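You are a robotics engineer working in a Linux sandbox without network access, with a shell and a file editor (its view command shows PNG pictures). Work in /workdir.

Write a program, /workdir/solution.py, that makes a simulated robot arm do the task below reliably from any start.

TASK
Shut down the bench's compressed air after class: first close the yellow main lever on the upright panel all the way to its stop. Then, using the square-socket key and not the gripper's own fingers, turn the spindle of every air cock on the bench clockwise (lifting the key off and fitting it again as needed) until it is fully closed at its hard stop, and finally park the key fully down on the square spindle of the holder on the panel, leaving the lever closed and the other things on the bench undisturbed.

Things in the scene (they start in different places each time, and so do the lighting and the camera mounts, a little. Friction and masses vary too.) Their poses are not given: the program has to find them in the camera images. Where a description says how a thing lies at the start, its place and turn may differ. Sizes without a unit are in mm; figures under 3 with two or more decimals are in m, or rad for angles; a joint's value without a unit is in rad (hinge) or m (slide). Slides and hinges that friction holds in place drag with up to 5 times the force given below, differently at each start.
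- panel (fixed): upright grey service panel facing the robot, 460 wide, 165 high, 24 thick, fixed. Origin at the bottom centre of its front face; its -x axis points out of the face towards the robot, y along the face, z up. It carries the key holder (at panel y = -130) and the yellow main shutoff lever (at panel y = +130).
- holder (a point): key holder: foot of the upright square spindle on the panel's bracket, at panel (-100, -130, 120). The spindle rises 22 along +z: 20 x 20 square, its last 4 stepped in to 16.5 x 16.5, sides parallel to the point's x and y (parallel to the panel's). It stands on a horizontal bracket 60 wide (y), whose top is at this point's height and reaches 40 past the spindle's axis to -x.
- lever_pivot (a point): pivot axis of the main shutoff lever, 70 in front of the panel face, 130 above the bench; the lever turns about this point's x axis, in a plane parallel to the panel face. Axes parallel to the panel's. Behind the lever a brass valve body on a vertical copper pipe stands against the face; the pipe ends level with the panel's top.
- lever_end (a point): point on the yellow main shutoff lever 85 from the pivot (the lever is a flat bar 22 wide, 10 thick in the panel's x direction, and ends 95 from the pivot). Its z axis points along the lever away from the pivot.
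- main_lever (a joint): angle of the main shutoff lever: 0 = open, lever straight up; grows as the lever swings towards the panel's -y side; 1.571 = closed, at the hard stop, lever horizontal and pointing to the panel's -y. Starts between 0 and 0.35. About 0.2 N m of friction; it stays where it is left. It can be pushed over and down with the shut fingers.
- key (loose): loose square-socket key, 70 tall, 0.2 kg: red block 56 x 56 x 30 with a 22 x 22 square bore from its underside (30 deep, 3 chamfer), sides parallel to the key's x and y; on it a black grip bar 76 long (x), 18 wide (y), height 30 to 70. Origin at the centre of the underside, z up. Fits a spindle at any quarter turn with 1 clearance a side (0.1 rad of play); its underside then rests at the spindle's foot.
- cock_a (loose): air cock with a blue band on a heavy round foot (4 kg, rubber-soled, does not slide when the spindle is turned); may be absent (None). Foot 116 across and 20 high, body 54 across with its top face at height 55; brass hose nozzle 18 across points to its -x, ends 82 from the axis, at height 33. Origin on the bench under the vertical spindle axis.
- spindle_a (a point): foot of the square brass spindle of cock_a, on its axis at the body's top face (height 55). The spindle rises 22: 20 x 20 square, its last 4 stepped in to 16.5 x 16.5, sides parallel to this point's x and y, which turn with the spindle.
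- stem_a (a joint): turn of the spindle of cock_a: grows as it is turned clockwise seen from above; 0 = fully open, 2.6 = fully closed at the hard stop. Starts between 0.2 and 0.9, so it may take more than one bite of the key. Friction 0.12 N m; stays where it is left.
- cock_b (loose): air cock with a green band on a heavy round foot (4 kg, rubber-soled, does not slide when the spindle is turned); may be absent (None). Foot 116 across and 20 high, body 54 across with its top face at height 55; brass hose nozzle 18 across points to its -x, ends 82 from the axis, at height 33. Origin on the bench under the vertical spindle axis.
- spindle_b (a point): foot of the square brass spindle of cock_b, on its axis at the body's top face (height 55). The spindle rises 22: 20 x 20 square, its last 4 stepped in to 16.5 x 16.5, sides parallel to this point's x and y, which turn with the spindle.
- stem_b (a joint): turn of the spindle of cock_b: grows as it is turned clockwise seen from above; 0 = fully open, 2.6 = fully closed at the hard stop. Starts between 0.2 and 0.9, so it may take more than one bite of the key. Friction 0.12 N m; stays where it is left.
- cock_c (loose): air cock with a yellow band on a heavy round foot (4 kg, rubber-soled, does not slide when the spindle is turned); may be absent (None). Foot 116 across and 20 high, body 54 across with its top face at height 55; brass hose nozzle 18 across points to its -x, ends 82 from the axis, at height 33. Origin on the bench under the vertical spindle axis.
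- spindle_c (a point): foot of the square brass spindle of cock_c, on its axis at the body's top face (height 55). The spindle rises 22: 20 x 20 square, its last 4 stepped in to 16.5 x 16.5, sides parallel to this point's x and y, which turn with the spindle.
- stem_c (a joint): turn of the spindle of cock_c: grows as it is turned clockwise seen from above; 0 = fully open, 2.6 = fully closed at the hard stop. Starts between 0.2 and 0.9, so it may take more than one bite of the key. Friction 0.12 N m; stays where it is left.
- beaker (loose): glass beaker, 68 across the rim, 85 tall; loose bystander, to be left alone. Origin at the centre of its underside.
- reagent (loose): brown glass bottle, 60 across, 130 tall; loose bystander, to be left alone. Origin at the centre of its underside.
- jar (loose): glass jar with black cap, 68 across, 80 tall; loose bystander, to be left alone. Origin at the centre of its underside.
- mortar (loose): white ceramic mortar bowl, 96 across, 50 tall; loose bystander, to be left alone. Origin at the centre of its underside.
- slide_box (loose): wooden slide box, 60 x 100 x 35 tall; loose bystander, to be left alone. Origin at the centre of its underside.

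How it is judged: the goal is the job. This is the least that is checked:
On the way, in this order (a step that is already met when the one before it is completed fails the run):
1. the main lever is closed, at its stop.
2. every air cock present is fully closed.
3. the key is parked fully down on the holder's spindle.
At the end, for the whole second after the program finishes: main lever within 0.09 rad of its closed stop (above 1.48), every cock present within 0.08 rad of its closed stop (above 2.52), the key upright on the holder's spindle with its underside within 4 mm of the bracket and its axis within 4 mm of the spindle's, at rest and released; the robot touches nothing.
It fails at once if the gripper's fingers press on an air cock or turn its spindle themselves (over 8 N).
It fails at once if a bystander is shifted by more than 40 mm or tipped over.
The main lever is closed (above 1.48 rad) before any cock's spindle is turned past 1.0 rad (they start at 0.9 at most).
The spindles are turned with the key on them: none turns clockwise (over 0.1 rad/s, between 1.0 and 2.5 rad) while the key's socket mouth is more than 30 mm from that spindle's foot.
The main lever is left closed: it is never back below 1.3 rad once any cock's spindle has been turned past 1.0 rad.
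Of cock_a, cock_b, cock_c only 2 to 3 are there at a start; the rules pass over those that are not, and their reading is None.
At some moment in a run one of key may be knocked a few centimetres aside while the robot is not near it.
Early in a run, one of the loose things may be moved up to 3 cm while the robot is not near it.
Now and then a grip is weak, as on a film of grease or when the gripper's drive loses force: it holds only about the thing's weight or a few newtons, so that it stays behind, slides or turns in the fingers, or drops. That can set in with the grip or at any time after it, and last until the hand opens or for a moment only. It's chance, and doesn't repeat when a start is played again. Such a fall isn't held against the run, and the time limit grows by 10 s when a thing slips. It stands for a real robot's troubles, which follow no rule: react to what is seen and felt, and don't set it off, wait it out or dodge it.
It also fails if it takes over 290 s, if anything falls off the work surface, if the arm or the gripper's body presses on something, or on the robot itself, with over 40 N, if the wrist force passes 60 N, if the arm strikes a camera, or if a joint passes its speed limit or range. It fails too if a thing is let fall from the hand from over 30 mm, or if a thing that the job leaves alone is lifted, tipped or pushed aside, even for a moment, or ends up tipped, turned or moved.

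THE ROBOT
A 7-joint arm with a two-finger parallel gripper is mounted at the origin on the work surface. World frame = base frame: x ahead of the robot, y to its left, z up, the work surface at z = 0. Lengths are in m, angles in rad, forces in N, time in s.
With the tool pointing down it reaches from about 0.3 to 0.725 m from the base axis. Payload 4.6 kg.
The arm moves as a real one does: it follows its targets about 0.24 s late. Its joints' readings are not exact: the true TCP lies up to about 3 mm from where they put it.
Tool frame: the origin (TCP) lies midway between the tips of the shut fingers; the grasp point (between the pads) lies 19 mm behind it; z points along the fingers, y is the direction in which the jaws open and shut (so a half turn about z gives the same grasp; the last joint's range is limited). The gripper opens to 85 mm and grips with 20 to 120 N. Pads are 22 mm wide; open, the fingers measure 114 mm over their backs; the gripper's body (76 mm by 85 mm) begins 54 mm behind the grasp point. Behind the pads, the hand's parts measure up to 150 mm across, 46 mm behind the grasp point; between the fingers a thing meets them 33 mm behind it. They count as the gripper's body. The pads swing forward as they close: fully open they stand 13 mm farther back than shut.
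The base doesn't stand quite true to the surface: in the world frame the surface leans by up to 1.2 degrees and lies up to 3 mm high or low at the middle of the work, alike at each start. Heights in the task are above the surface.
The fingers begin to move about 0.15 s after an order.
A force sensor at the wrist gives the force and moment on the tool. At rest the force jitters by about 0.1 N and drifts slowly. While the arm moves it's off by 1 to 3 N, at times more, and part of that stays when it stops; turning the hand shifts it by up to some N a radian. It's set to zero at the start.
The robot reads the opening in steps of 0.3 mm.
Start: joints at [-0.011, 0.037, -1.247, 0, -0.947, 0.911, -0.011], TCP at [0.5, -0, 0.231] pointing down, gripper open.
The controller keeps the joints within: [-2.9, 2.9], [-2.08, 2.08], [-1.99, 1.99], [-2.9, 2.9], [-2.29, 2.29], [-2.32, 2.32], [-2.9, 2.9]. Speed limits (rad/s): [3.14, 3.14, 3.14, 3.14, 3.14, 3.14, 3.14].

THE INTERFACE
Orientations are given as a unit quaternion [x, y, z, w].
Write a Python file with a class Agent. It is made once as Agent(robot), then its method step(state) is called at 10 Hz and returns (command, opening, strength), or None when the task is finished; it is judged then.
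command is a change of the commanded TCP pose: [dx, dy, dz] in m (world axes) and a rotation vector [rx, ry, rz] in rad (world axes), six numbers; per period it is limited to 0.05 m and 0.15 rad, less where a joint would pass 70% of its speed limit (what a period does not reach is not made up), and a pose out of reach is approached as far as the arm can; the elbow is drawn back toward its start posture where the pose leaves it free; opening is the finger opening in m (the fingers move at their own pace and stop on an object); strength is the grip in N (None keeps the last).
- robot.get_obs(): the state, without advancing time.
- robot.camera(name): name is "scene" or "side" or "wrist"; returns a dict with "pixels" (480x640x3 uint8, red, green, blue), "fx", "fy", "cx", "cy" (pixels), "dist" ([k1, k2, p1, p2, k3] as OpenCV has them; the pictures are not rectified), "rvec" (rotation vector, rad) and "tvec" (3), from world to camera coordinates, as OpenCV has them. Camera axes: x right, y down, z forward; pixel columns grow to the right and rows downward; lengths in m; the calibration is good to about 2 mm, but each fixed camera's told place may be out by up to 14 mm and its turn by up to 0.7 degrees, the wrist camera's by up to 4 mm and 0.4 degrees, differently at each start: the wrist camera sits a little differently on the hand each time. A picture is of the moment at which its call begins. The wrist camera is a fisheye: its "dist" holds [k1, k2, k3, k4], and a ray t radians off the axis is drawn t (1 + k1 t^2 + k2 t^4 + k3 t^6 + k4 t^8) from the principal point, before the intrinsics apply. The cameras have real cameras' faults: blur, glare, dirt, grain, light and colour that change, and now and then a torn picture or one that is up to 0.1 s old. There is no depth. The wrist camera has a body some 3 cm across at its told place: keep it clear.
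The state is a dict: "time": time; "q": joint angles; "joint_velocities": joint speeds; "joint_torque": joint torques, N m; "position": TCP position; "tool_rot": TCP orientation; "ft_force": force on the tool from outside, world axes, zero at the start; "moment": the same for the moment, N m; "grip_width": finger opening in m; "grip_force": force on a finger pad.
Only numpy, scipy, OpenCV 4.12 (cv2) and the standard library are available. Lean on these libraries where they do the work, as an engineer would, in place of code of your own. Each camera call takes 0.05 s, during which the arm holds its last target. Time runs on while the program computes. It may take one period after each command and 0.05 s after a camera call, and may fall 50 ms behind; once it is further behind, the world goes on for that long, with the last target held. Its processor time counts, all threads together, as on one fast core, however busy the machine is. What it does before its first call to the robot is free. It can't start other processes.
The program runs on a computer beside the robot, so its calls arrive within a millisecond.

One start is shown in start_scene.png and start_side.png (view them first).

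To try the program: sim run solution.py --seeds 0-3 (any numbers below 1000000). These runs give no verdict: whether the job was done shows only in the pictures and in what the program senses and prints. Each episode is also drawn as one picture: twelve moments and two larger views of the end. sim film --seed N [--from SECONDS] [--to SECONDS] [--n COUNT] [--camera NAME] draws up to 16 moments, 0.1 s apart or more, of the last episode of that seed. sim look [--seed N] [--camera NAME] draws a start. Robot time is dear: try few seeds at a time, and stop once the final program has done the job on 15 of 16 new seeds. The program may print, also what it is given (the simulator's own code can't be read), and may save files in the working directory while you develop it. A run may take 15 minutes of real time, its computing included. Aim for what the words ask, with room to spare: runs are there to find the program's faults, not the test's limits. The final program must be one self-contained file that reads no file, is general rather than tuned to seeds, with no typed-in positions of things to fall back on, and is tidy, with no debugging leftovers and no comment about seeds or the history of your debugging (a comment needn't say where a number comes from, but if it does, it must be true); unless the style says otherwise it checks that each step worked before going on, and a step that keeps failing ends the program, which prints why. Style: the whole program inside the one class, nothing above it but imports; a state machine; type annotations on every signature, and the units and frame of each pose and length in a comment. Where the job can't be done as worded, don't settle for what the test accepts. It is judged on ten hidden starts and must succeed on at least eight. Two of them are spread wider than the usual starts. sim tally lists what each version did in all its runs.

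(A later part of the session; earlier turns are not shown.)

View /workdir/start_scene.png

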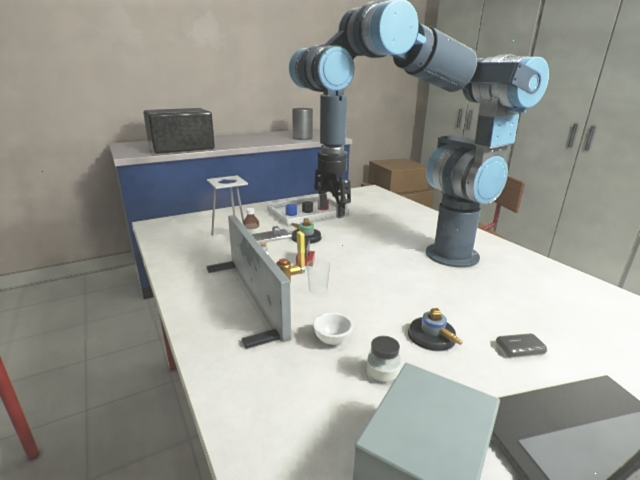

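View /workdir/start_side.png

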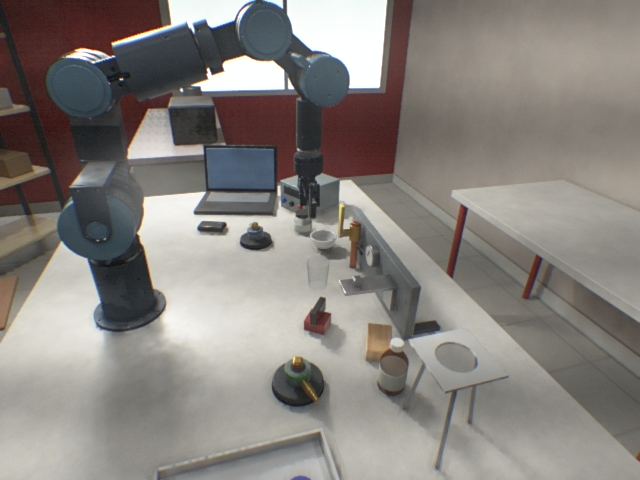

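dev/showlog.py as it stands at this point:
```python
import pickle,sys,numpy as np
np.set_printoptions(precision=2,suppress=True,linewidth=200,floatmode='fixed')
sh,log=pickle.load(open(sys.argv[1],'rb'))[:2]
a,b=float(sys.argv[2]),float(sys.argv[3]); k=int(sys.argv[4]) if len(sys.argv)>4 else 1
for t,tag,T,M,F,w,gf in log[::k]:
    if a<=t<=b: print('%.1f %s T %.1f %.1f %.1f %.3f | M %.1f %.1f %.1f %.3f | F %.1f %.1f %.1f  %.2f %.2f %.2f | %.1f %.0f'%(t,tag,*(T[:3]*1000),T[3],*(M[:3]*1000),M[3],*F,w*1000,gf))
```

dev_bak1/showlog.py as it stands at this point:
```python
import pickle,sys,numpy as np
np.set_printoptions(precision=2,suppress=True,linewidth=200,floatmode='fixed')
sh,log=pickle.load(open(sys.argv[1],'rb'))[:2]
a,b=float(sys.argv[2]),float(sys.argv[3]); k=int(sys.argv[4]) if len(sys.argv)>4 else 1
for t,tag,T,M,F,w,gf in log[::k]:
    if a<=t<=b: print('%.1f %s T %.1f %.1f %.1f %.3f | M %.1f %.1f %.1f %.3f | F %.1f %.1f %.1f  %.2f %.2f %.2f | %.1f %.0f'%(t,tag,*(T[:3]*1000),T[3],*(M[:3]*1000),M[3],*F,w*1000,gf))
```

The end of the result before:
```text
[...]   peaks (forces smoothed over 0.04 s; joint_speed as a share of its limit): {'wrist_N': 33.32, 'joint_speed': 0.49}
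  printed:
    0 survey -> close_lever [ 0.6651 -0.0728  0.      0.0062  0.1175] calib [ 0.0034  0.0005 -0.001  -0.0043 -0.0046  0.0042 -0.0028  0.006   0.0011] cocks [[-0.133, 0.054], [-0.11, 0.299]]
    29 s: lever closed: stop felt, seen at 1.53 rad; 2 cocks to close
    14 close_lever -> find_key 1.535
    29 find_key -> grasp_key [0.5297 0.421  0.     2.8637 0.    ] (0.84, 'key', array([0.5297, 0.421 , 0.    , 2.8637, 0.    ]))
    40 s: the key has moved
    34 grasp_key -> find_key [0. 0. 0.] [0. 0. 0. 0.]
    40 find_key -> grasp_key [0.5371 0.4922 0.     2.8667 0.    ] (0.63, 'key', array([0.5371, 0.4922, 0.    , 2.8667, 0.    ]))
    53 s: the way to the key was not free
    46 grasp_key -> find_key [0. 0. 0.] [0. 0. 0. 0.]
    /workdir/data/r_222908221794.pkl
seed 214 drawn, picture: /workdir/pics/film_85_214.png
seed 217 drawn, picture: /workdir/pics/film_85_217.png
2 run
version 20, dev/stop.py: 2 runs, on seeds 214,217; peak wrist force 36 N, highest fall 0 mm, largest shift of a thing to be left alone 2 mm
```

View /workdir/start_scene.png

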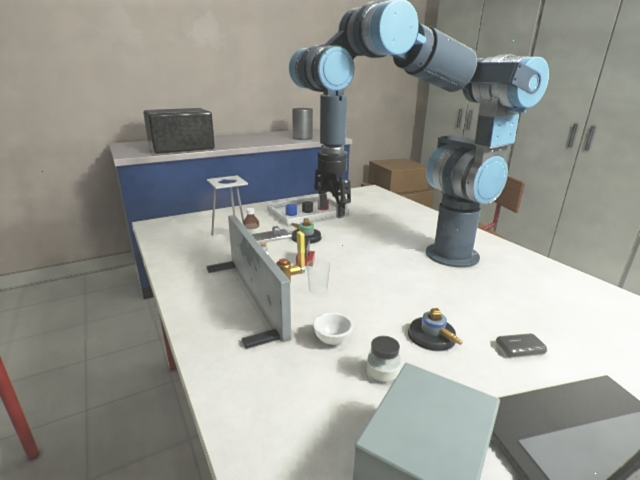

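```bash
cd /workdir && python3 dev/showlog.py data/r_222908210748.pkl 41.5 45.5 2; echo; python3 dev/showlog.py data/r_222908221794.pkl 48.5 52 2; python3 - <<'E'
import pickle,numpy as np,cv2
ims=[]
for f,ts in (('data/r_222908210748.pkl',[-2,-1]),('data/r_222908221794.pkl',[-6,-5,-2,-1])):
    sh=pickle.load(open(f,'rb'))[0]
    for i in ts: ims.append(cv2.resize(sh[i]['pixels'][40:320,140:500,::-1],None,fx=1.8,fy=1.8,interpolation=cv2.INTER_CUBIC))
cv2.imwrite('m0.png',np.vstack([np.hstack(ims[:3]),np.hstack(ims[3:])]))
E
sim film --seed 217 --from 49 --to 52 --n 6 --camera scene;  sim film --seed 214 --from 42 --to 45 --n 6 --camera scene
```

View /workdir/m0.png

```text
41.6 grasp_key T 550.1 104.9 219.1 -0.799 | M 550.1 105.0 225.0 -0.800 | F 1.0 1.3 -0.6  0.21 0.15 0.02 | 61.0 0
41.8 grasp_key T 550.1 104.9 212.0 -0.799 | M 550.2 105.0 222.2 -0.800 | F 1.1 1.7 -0.5  0.22 0.16 0.01 | 61.0 0
42.0 grasp_key T 550.1 104.9 202.5 -0.799 | M 550.1 105.0 216.6 -0.799 | F 0.7 1.7 -0.7  0.25 0.15 -0.00 | 61.0 0
42.2 grasp_key T 550.1 104.9 190.9 -0.799 | M 550.2 105.1 208.6 -0.799 | F 0.8 1.1 -0.6  0.22 0.16 0.01 | 61.0 0
42.4 grasp_key T 550.1 104.9 177.8 -0.799 | M 550.2 105.0 198.3 -0.799 | F 1.3 1.1 -0.4  0.22 0.16 -0.00 | 61.0 0
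42.6 grasp_key T 550.1 104.9 163.6 -0.799 | M 550.2 105.0 186.2 -0.799 | F 1.1 1.4 -0.4  0.23 0.15 0.01 | 61.0 0
42.8 grasp_key T 550.1 104.9 149.0 -0.799 | M 550.2 105.0 172.7 -0.799 | F 0.9 1.5 -0.2  0.23 0.18 -0.00 | 61.0 0
43.0 grasp_key T 550.1 104.9 134.6 -0.799 | M 550.1 105.2 158.3 -0.799 | F 0.9 1.5 0.2  0.23 0.16 0.00 | 61.0 0
43.2 grasp_key T 550.1 104.9 120.9 -0.799 | M 550.0 105.3 143.7 -0.799 | F 1.1 1.2 -0.7  0.24 0.16 -0.00 | 61.0 0
43.4 grasp_key T 550.1 104.9 108.4 -0.799 | M 550.1 105.1 129.7 -0.799 | F 0.9 1.5 -0.4  0.23 0.19 0.01 | 61.0 0
43.6 grasp_key T 550.1 104.9 97.8 -0.799 | M 550.1 105.0 116.6 -0.799 | F 1.2 1.5 -0.8  0.22 0.18 -0.00 | 61.0 0
43.8 grasp_key T 550.1 104.9 89.5 -0.799 | M 550.1 105.0 104.9 -0.799 | F 1.1 1.5 -0.3  0.22 0.17 0.00 | 61.0 0
44.0 grasp_key T 550.1 104.9 83.7 -0.799 | M 550.1 105.0 95.1 -0.799 | F 0.9 1.6 -0.8  0.22 0.16 0.01 | 61.0 0
44.2 grasp_key T 550.1 104.9 80.8 -0.799 | M 550.1 105.0 87.7 -0.799 | F 1.0 1.5 -0.8  0.24 0.16 -0.00 | 61.0 0
44.4 grasp_key T 550.1 104.9 80.4 -0.799 | M 550.3 105.0 83.1 -0.799 | F 1.0 1.1 4.8  0.01 -0.06 -0.04 | 61.0 3
44.6 grasp_key T 550.1 104.9 80.4 -0.799 | M 551.1 105.0 82.2 -0.800 | F -1.1 0.4 13.5  -0.38 -0.42 -0.15 | 61.0 7
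44.8 grasp_key T 550.1 104.9 81.9 -0.799 | M 551.3 105.0 82.0 -0.801 | F -1.5 0.2 15.1  -0.47 -0.50 -0.15 | 61.0 8
45.0 grasp_key T 550.1 104.9 81.9 -0.799 | M 551.3 105.0 82.0 -0.801 | F -1.6 -0.0 15.2  -0.47 -0.51 -0.18 | 61.0 8
45.2 grasp_key T 550.1 104.9 81.9 -0.799 | M 551.3 105.0 82.0 -0.801 | F -1.3 0.2 14.5  -0.44 -0.48 -0.16 | 61.0 8
45.4 grasp_key T 550.1 104.9 82.2 -0.799 | M 551.2 105.0 82.1 -0.801 | F -0.9 0.2 13.8  -0.38 -0.52 -0.12 | 61.0 7

48.7 grasp_key T 537.1 492.2 212.4 -0.275 | M 537.0 492.3 224.3 -0.275 | F 0.2 0.3 0.3  -0.00 -0.01 -0.00 | 33.9 0
48.9 grasp_key T 537.1 492.2 191.9 -0.275 | M 537.5 492.5 219.1 -0.275 | F 0.2 0.0 -0.2  -0.00 -0.01 0.00 | 33.9 0
49.1 grasp_key T 537.1 492.2 165.0 -0.275 | M 537.4 492.4 204.3 -0.275 | F -0.2 -0.0 0.3  -0.01 -0.01 -0.00 | 33.9 0
49.3 grasp_key T 537.1 492.2 136.0 -0.275 | M 537.4 492.4 181.8 -0.275 | F -0.4 0.2 0.7  0.00 0.01 -0.01 | 33.9 0
49.5 grasp_key T 537.1 492.2 109.1 -0.275 | M 537.4 492.4 154.5 -0.275 | F 0.2 0.1 -0.7  0.00 0.00 -0.00 | 33.9 0
49.7 grasp_key T 537.1 492.2 88.6 -0.275 | M 537.4 492.3 126.5 -0.275 | F -0.2 0.3 -0.0  -0.00 -0.02 0.00 | 33.9 0
49.9 grasp_key T 537.1 492.2 77.4 -0.275 | M 537.4 492.2 102.6 -0.275 | F 0.5 0.8 -0.5  -0.00 -0.02 0.01 | 33.9 0
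50.1 grasp_key T 537.1 492.2 76.0 -0.275 | M 537.4 492.2 85.9 -0.275 | F 0.3 -0.3 -0.6  -0.02 -0.01 0.00 | 33.9 0
50.3 grasp_key T 537.1 492.2 76.0 -0.275 | M 537.4 492.1 78.2 -0.275 | F 0.1 -0.1 0.1  0.01 -0.01 -0.01 | 33.9 0
50.5 grasp_key T 537.1 492.2 81.7 -0.275 | M 537.5 492.3 77.3 -0.275 | F -2.8 -3.2 15.3  0.07 0.08 0.03 | 33.9 0
50.7 grasp_key T 537.1 492.2 81.7 -0.275 | M 537.3 492.1 77.7 -0.275 | F -0.1 0.1 0.1  -0.01 0.01 0.01 | 33.9 0
50.9 grasp_key T 537.1 492.2 81.7 -0.275 | M 537.3 492.1 80.5 -0.275 | F 0.4 0.4 0.0  -0.02 -0.00 -0.00 | 33.9 0
51.1 grasp_key T 537.1 492.2 83.0 -0.275 | M 537.0 491.9 81.4 -0.275 | F 0.4 -0.0 0.1  0.02 -0.01 0.02 | 33.9 0
51.3 grasp_key T 537.1 492.2 93.7 -0.275 | M 537.0 492.0 82.0 -0.275 | F 0.3 -0.4 0.2  -0.01 -0.01 -0.02 | 33.9 0
51.5 grasp_key T 537.1 492.2 113.5 -0.275 | M 537.3 492.4 87.3 -0.275 | F -0.1 0.2 -0.8  -0.02 -0.01 -0.00 | 33.9 0
51.7 grasp_key T 537.1 492.2 139.4 -0.275 | M 537.1 492.3 101.0 -0.275 | F 0.0 0.3 -0.8  -0.00 -0.01 0.01 | 33.9 0
51.9 grasp_key T 537.1 492.2 167.3 -0.275 | M 537.3 492.5 123.9 -0.275 | F 0.4 0.6 0.3  -0.01 0.00 0.00 | 33.9 0
picture: /workdir/pics/part_3_217.png
picture: /workdir/pics/part_4_214.png
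```

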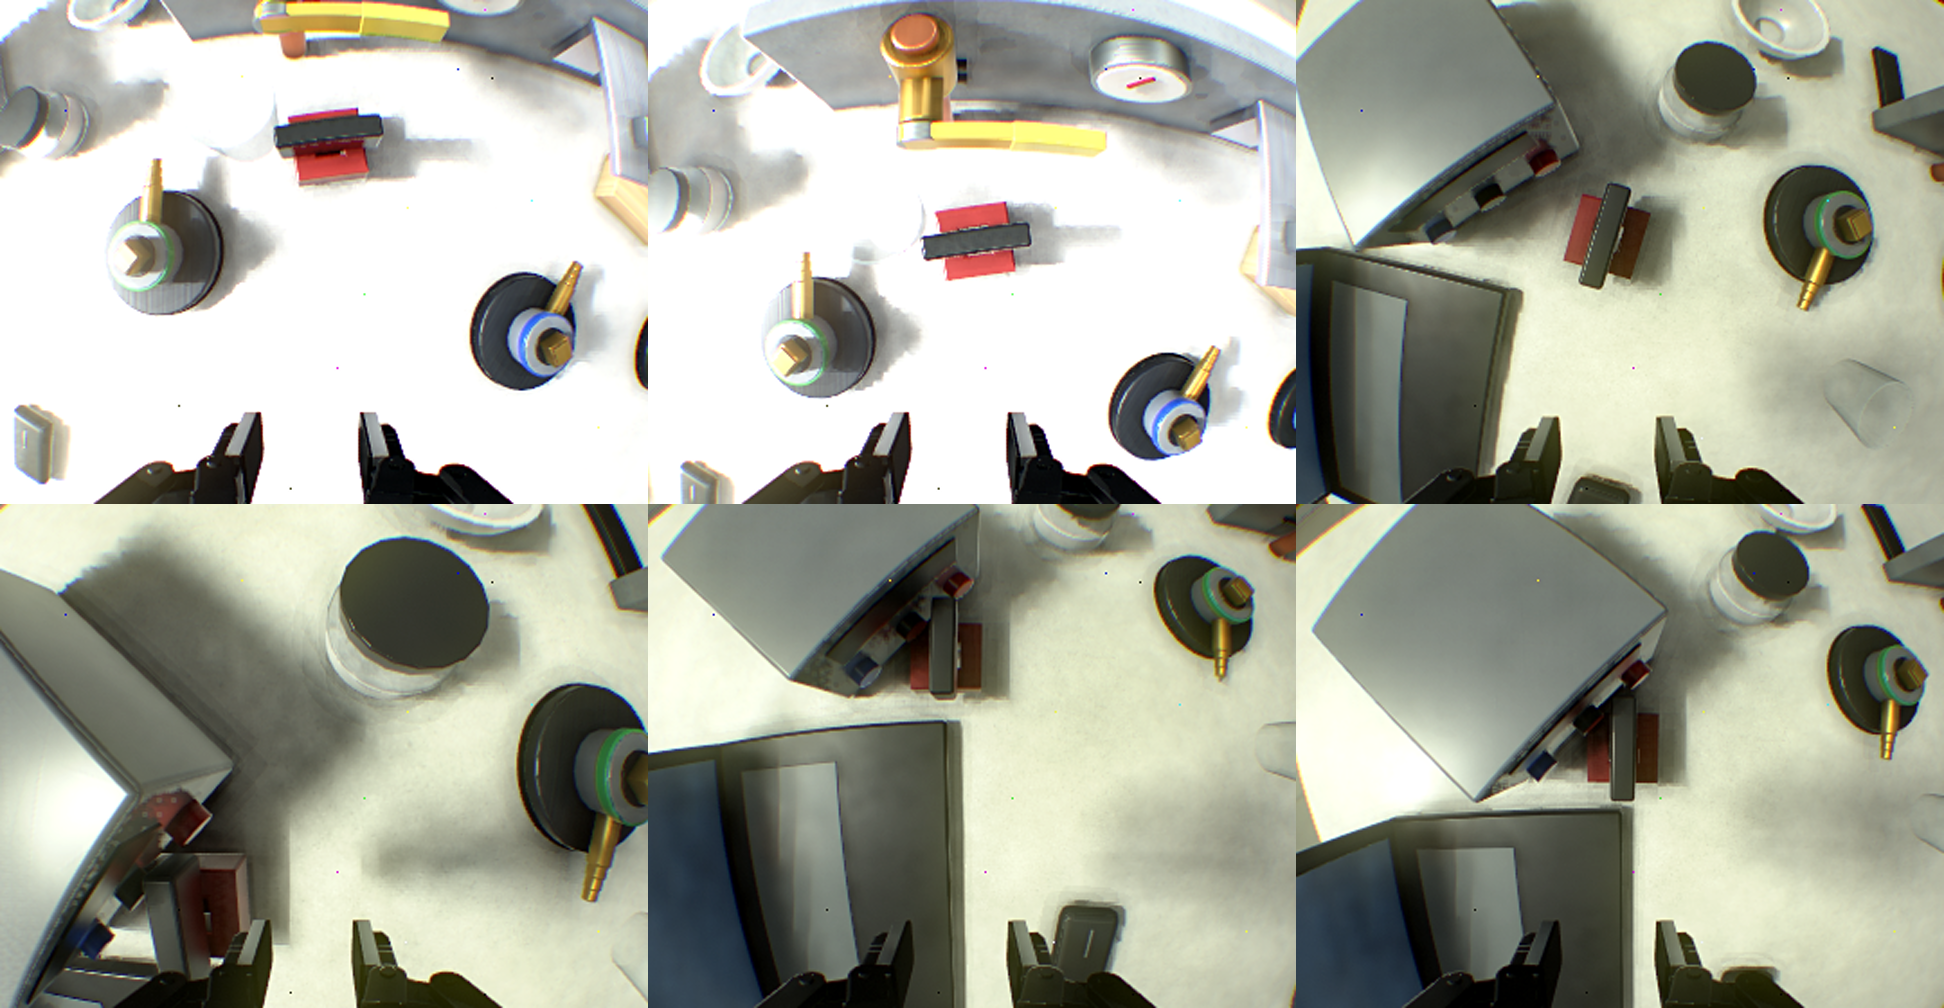

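```bash
cd /workdir && for s in 204 205 206 208 218 211 215 216; do e=$(grep -h "^seed $s: ran" o204.txt o212.txt | sed 's/.*ran (\([0-9]*\).*/\1/'); for c in side scene; do p=$(sim film --seed $s --from 28 --to $e --n 2 --camera $c | sed 's/picture: //'); cp $p /tmp/f_${s}_$c.png; done; done; python3 - <<'E'
import cv2,numpy as np
T=[]
for s in (204,205,206,208,218,211,215,216):
  for c in('side','scene'):
    im=cv2.imread(f'/tmp/f_{s}_{c}.png'); h,w=im.shape[:2]
    if s==204: print(im.shape)
    W=h*4//3; a,b=[cv2.cvtColor(im[:,i*W:(i+1)*W],cv2.COLOR_BGR2GRAY).astype(float) for i in(0,1)]; b*=np.median(a)/np.median(b)
    d=np.clip(128+4*(b-a),0,255).astype(np.uint8); d=d[h//3:h*9//10,W//4:W*4//5]; d=cv2.resize(d,(480,372),interpolation=cv2.INTER_CUBIC); cv2.putText(d,str(s),(5,25),0,.8,255,2); T.append(d)
cv2.imwrite('m0.png',np.vstack([np.hstack(T[i:i+4]) for i in range(0,16,4)]))
E
cat dev/t10.py
```

View /workdir/m0.png

```text
(450, 1200, 3)
(450, 1200, 3)
import pickle,time
exec(open('solution.py').read())
np.set_printoptions(precision=3,suppress=True,linewidth=150)
for s in (28,62,70,73,58,56):
    a=Agent(None); V=[a._make_view(c,c['pixels']) for c in pickle.load(open(f'data/s{s}.pkl','rb'))]
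    def sweep():
        return V; yield
    a._sweep=sweep; a._resync=lambda:0
    list(a._survey()); a.grip=np.array([0,0,-a.grip_height])
    loc=lambda p:((p[:3]-a.panel[:3])@a._rot('z',a.panel[3])*1000).round()[:2]
    for c in a.cocks:
        if a._plan_bite(c['pose']) is None:
          p0=c['pose'].copy()
          for d in ((0,0),(1.5,0),(-1.5,0),(0,1.5),(0,-1.5)):
            c['pose']=p0+np.r_[d,0,0,0]/1000; t=time.process_time()
            p=a._plan_push(c['pose']); print(s,loc(c['pose']),'noz %.1f'%c['pose'][3],p and (*[loc(w) for w in p['way_in'][1:]],loc(p['end']),round(p['end'][2]-.054,3),round(p['end'][3]-a.panel[3],2)),'%.1fs'%(time.process_time()-t))
```

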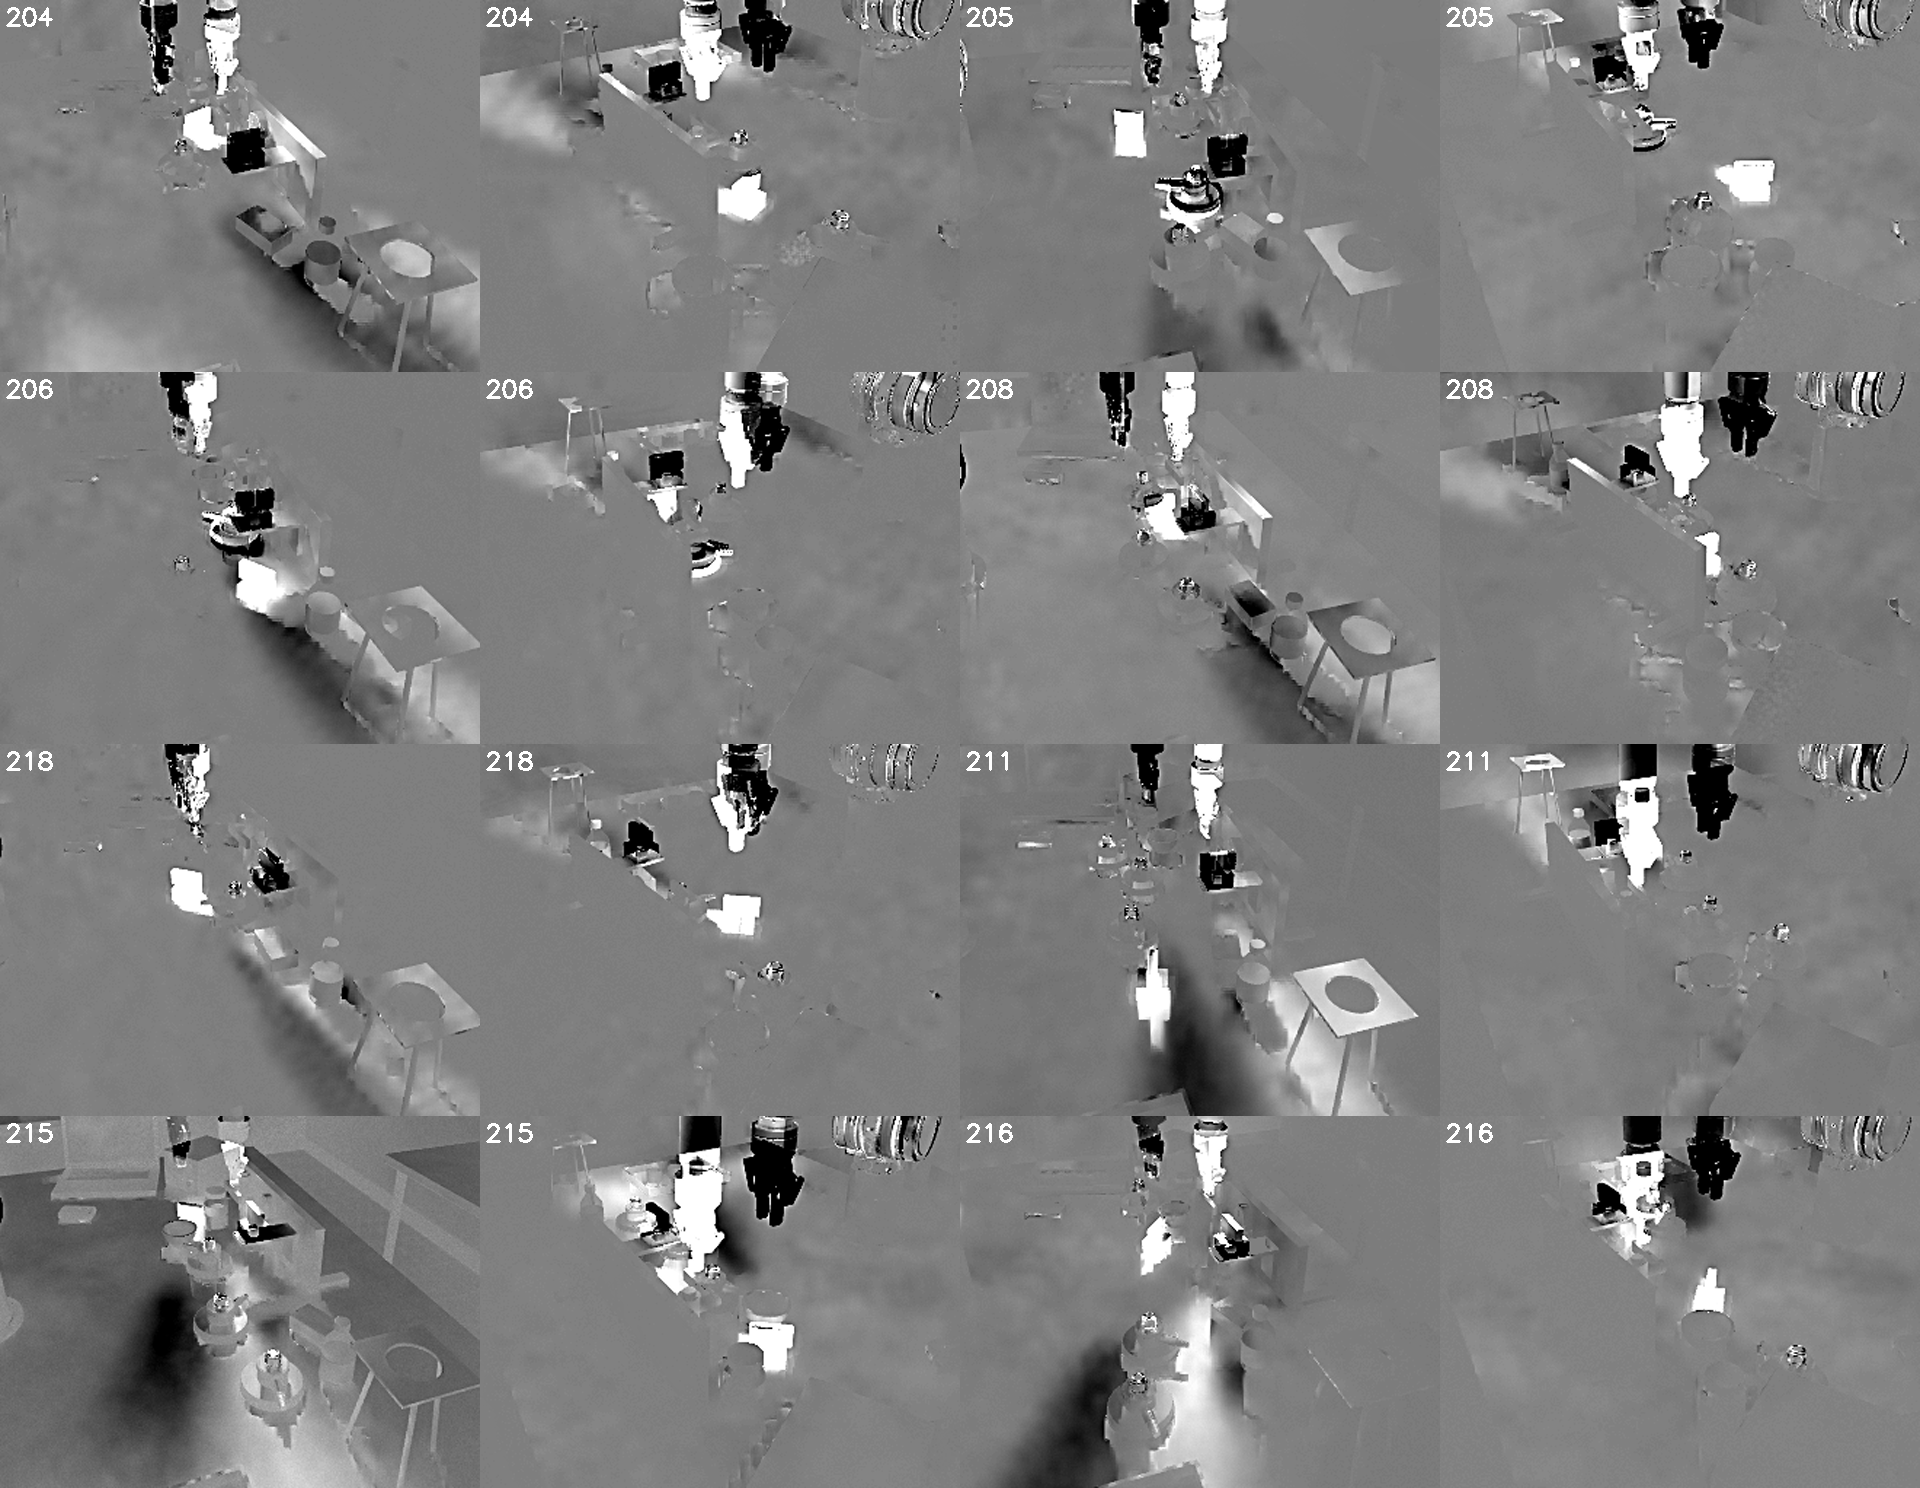

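```bash
cd /workdir && for s in 204 205 206 207 208 218; do e=$(grep -h "^seed $s: ran" o204.txt o212.txt | sed 's/.*ran (\([0-9]*\).*/\1/'); p=$(sim film --seed $s --from 0 --to $e --n 2 --camera wrist | sed 's/picture: //'); cp $p /tmp/w_${s}_a.png;  p=$(sim film --seed $s --from 28.6 --to $e --n 2 --camera wrist | sed 's/picture: //'); cp $p /tmp/w_$s.png; done; python3 - <<'E'
import cv2,numpy as np
T=[]
for s in (204,205,206,207,208,218):
    im=cv2.imread(f'/tmp/w_{s}.png')
    for i in (0,1):
        d=im[70:260,i*600+200:i*600+430].astype(float); m=np.median(d); d=np.clip((d-m)*3+170,0,255).astype(np.uint8); d=cv2.resize(d,(480,396),interpolation=cv2.INTER_CUBIC); cv2.putText(d,str(s),(5,25),0,.8,(0,0,255),2); T.append(d)
cv2.imwrite('m0.png',np.vstack([np.hstack(T[i:i+4]) for i in range(0,12,4)]))
E
```

View /workdir/m0.png

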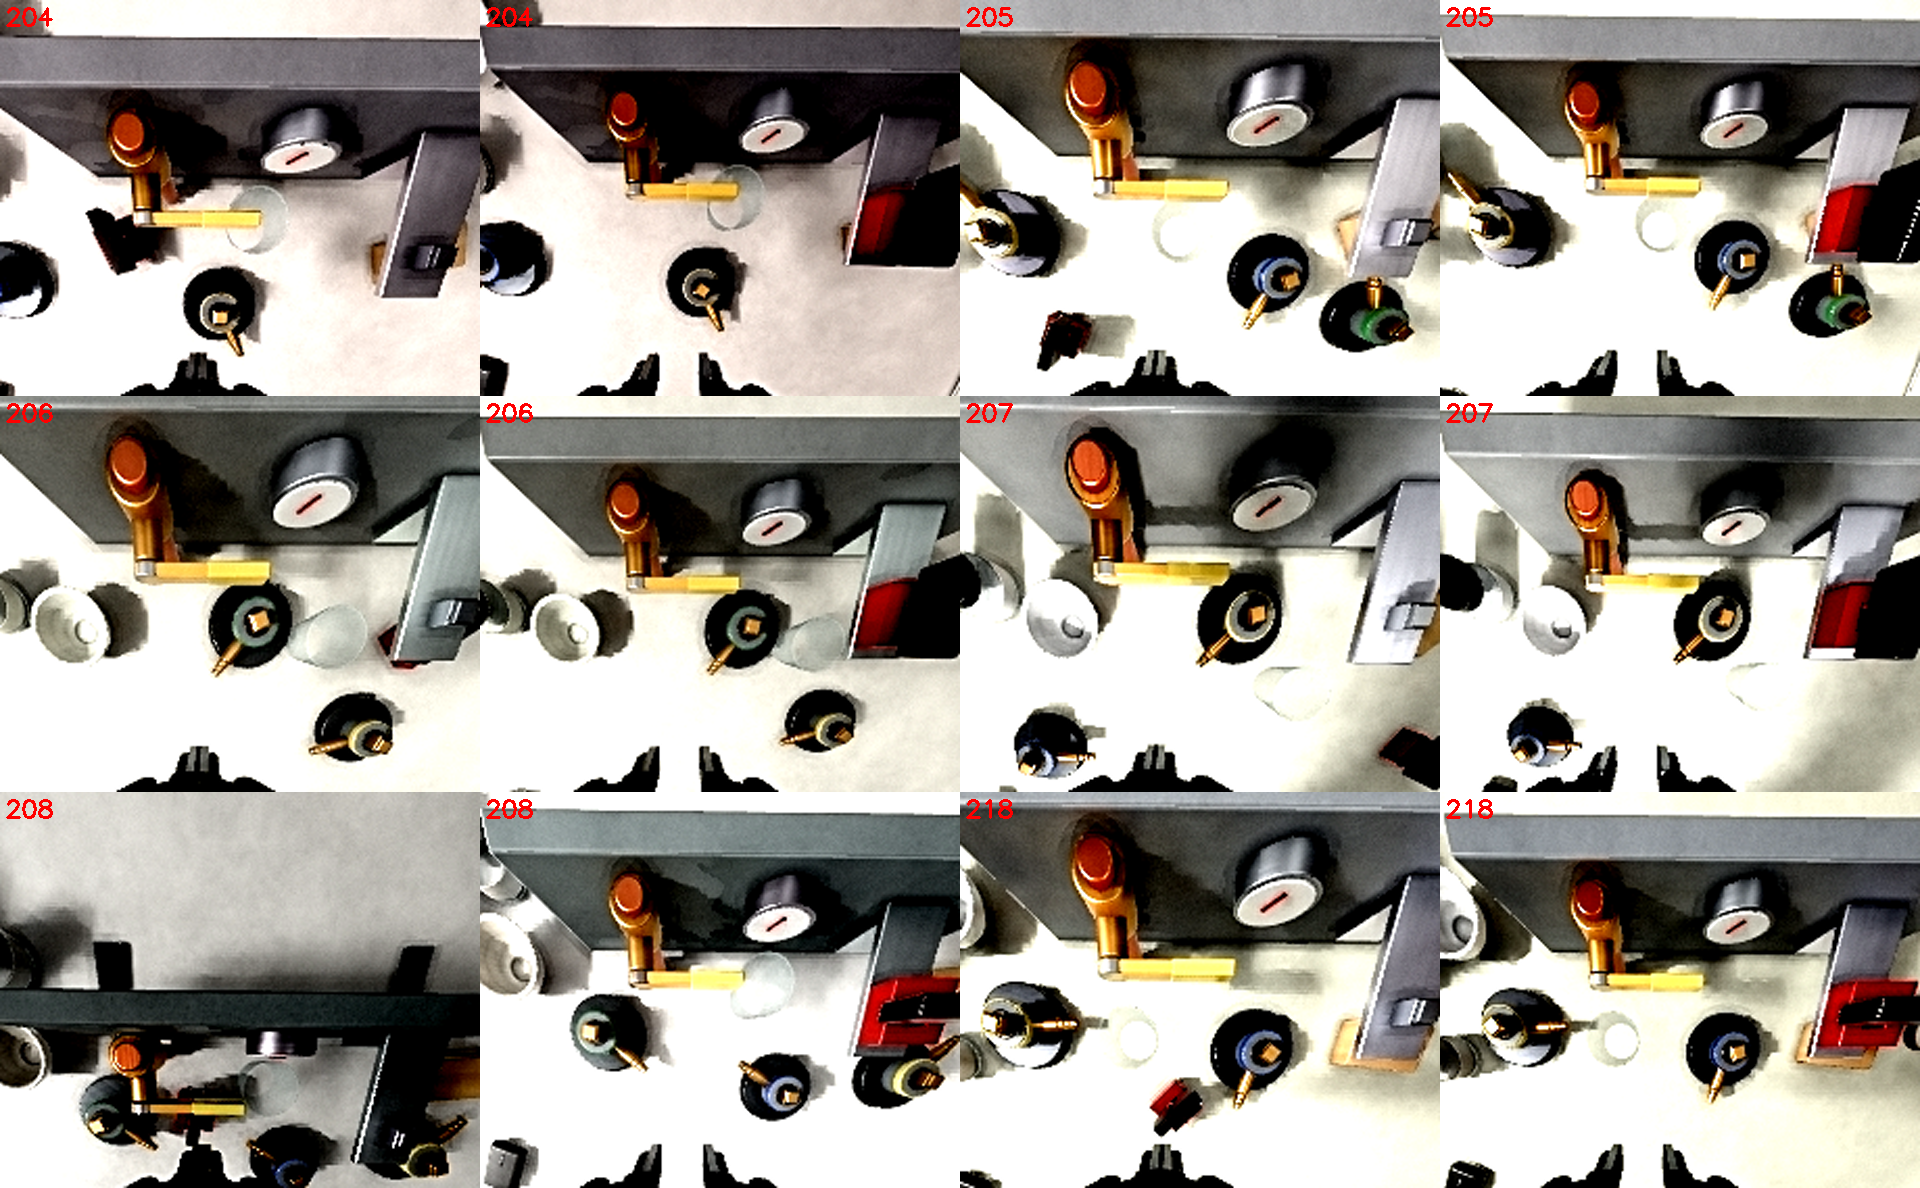

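```bash
cd /workdir && for s in $(seq 204 219); do p=$(sim film --seed $s --from 0 --to 28 --n 2 --camera side | sed 's/picture: //'); cp $p /tmp/e_${s}_side.png; p=$(sim film --seed $s --from 0 --to 28 --n 2 --camera scene | sed 's/picture: //'); cp $p /tmp/e_${s}_scene.png; done; for s in 207 209 210 212 213 219; do e=$(grep -h "^seed $s: [rs]" o204.txt o212.txt | sed 's/[^(]*(\([0-9]*\).*/\1/'); for c in side scene; do p=$(sim film --seed $s --from 28 --to $e --n 2 --camera $c | sed 's/picture: //'); cp $p /tmp/f_${s}_$c.png; done; done; python3 - <<'E'
import cv2,numpy as np
def d(f,s):
    im=cv2.imread(f); h=450;W=600; a,b=[cv2.cvtColor(im[:,i*W:(i+1)*W],cv2.COLOR_BGR2GRAY).astype(float) for i in(0,1)]; b*=np.median(a)/np.median(b)
    x=b-a; x-=cv2.GaussianBlur(x,(0,0),12)
    x=np.clip(128+5*x,0,255).astype(np.uint8); x=x[h//3:h*9//10,W//4:W*4//5].copy(); cv2.putText(x,str(s),(5,25),0,.8,255,2); return x
T=[d(f'/tmp/e_{s}_{c}.png',s) for s in range(204,220) for c in('side','scene')]; T+=[T[0]*0]*4
cv2.imwrite('m0.png',np.vstack([np.hstack(T[i:i+6]) for i in range(0,36,6)]))
T=[d(f'/tmp/f_{s}_{c}.png',s) for s in (207,209,210,212,213,219) for c in('side','scene')]
cv2.imwrite('m1.png',cv2.resize(np.vstack([np.hstack(T[i:i+4]) for i in range(0,12,4)]),None,fx=1.4,fy=1.4))
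E
```

View /workdir/m0.png

View /workdir/m1.png

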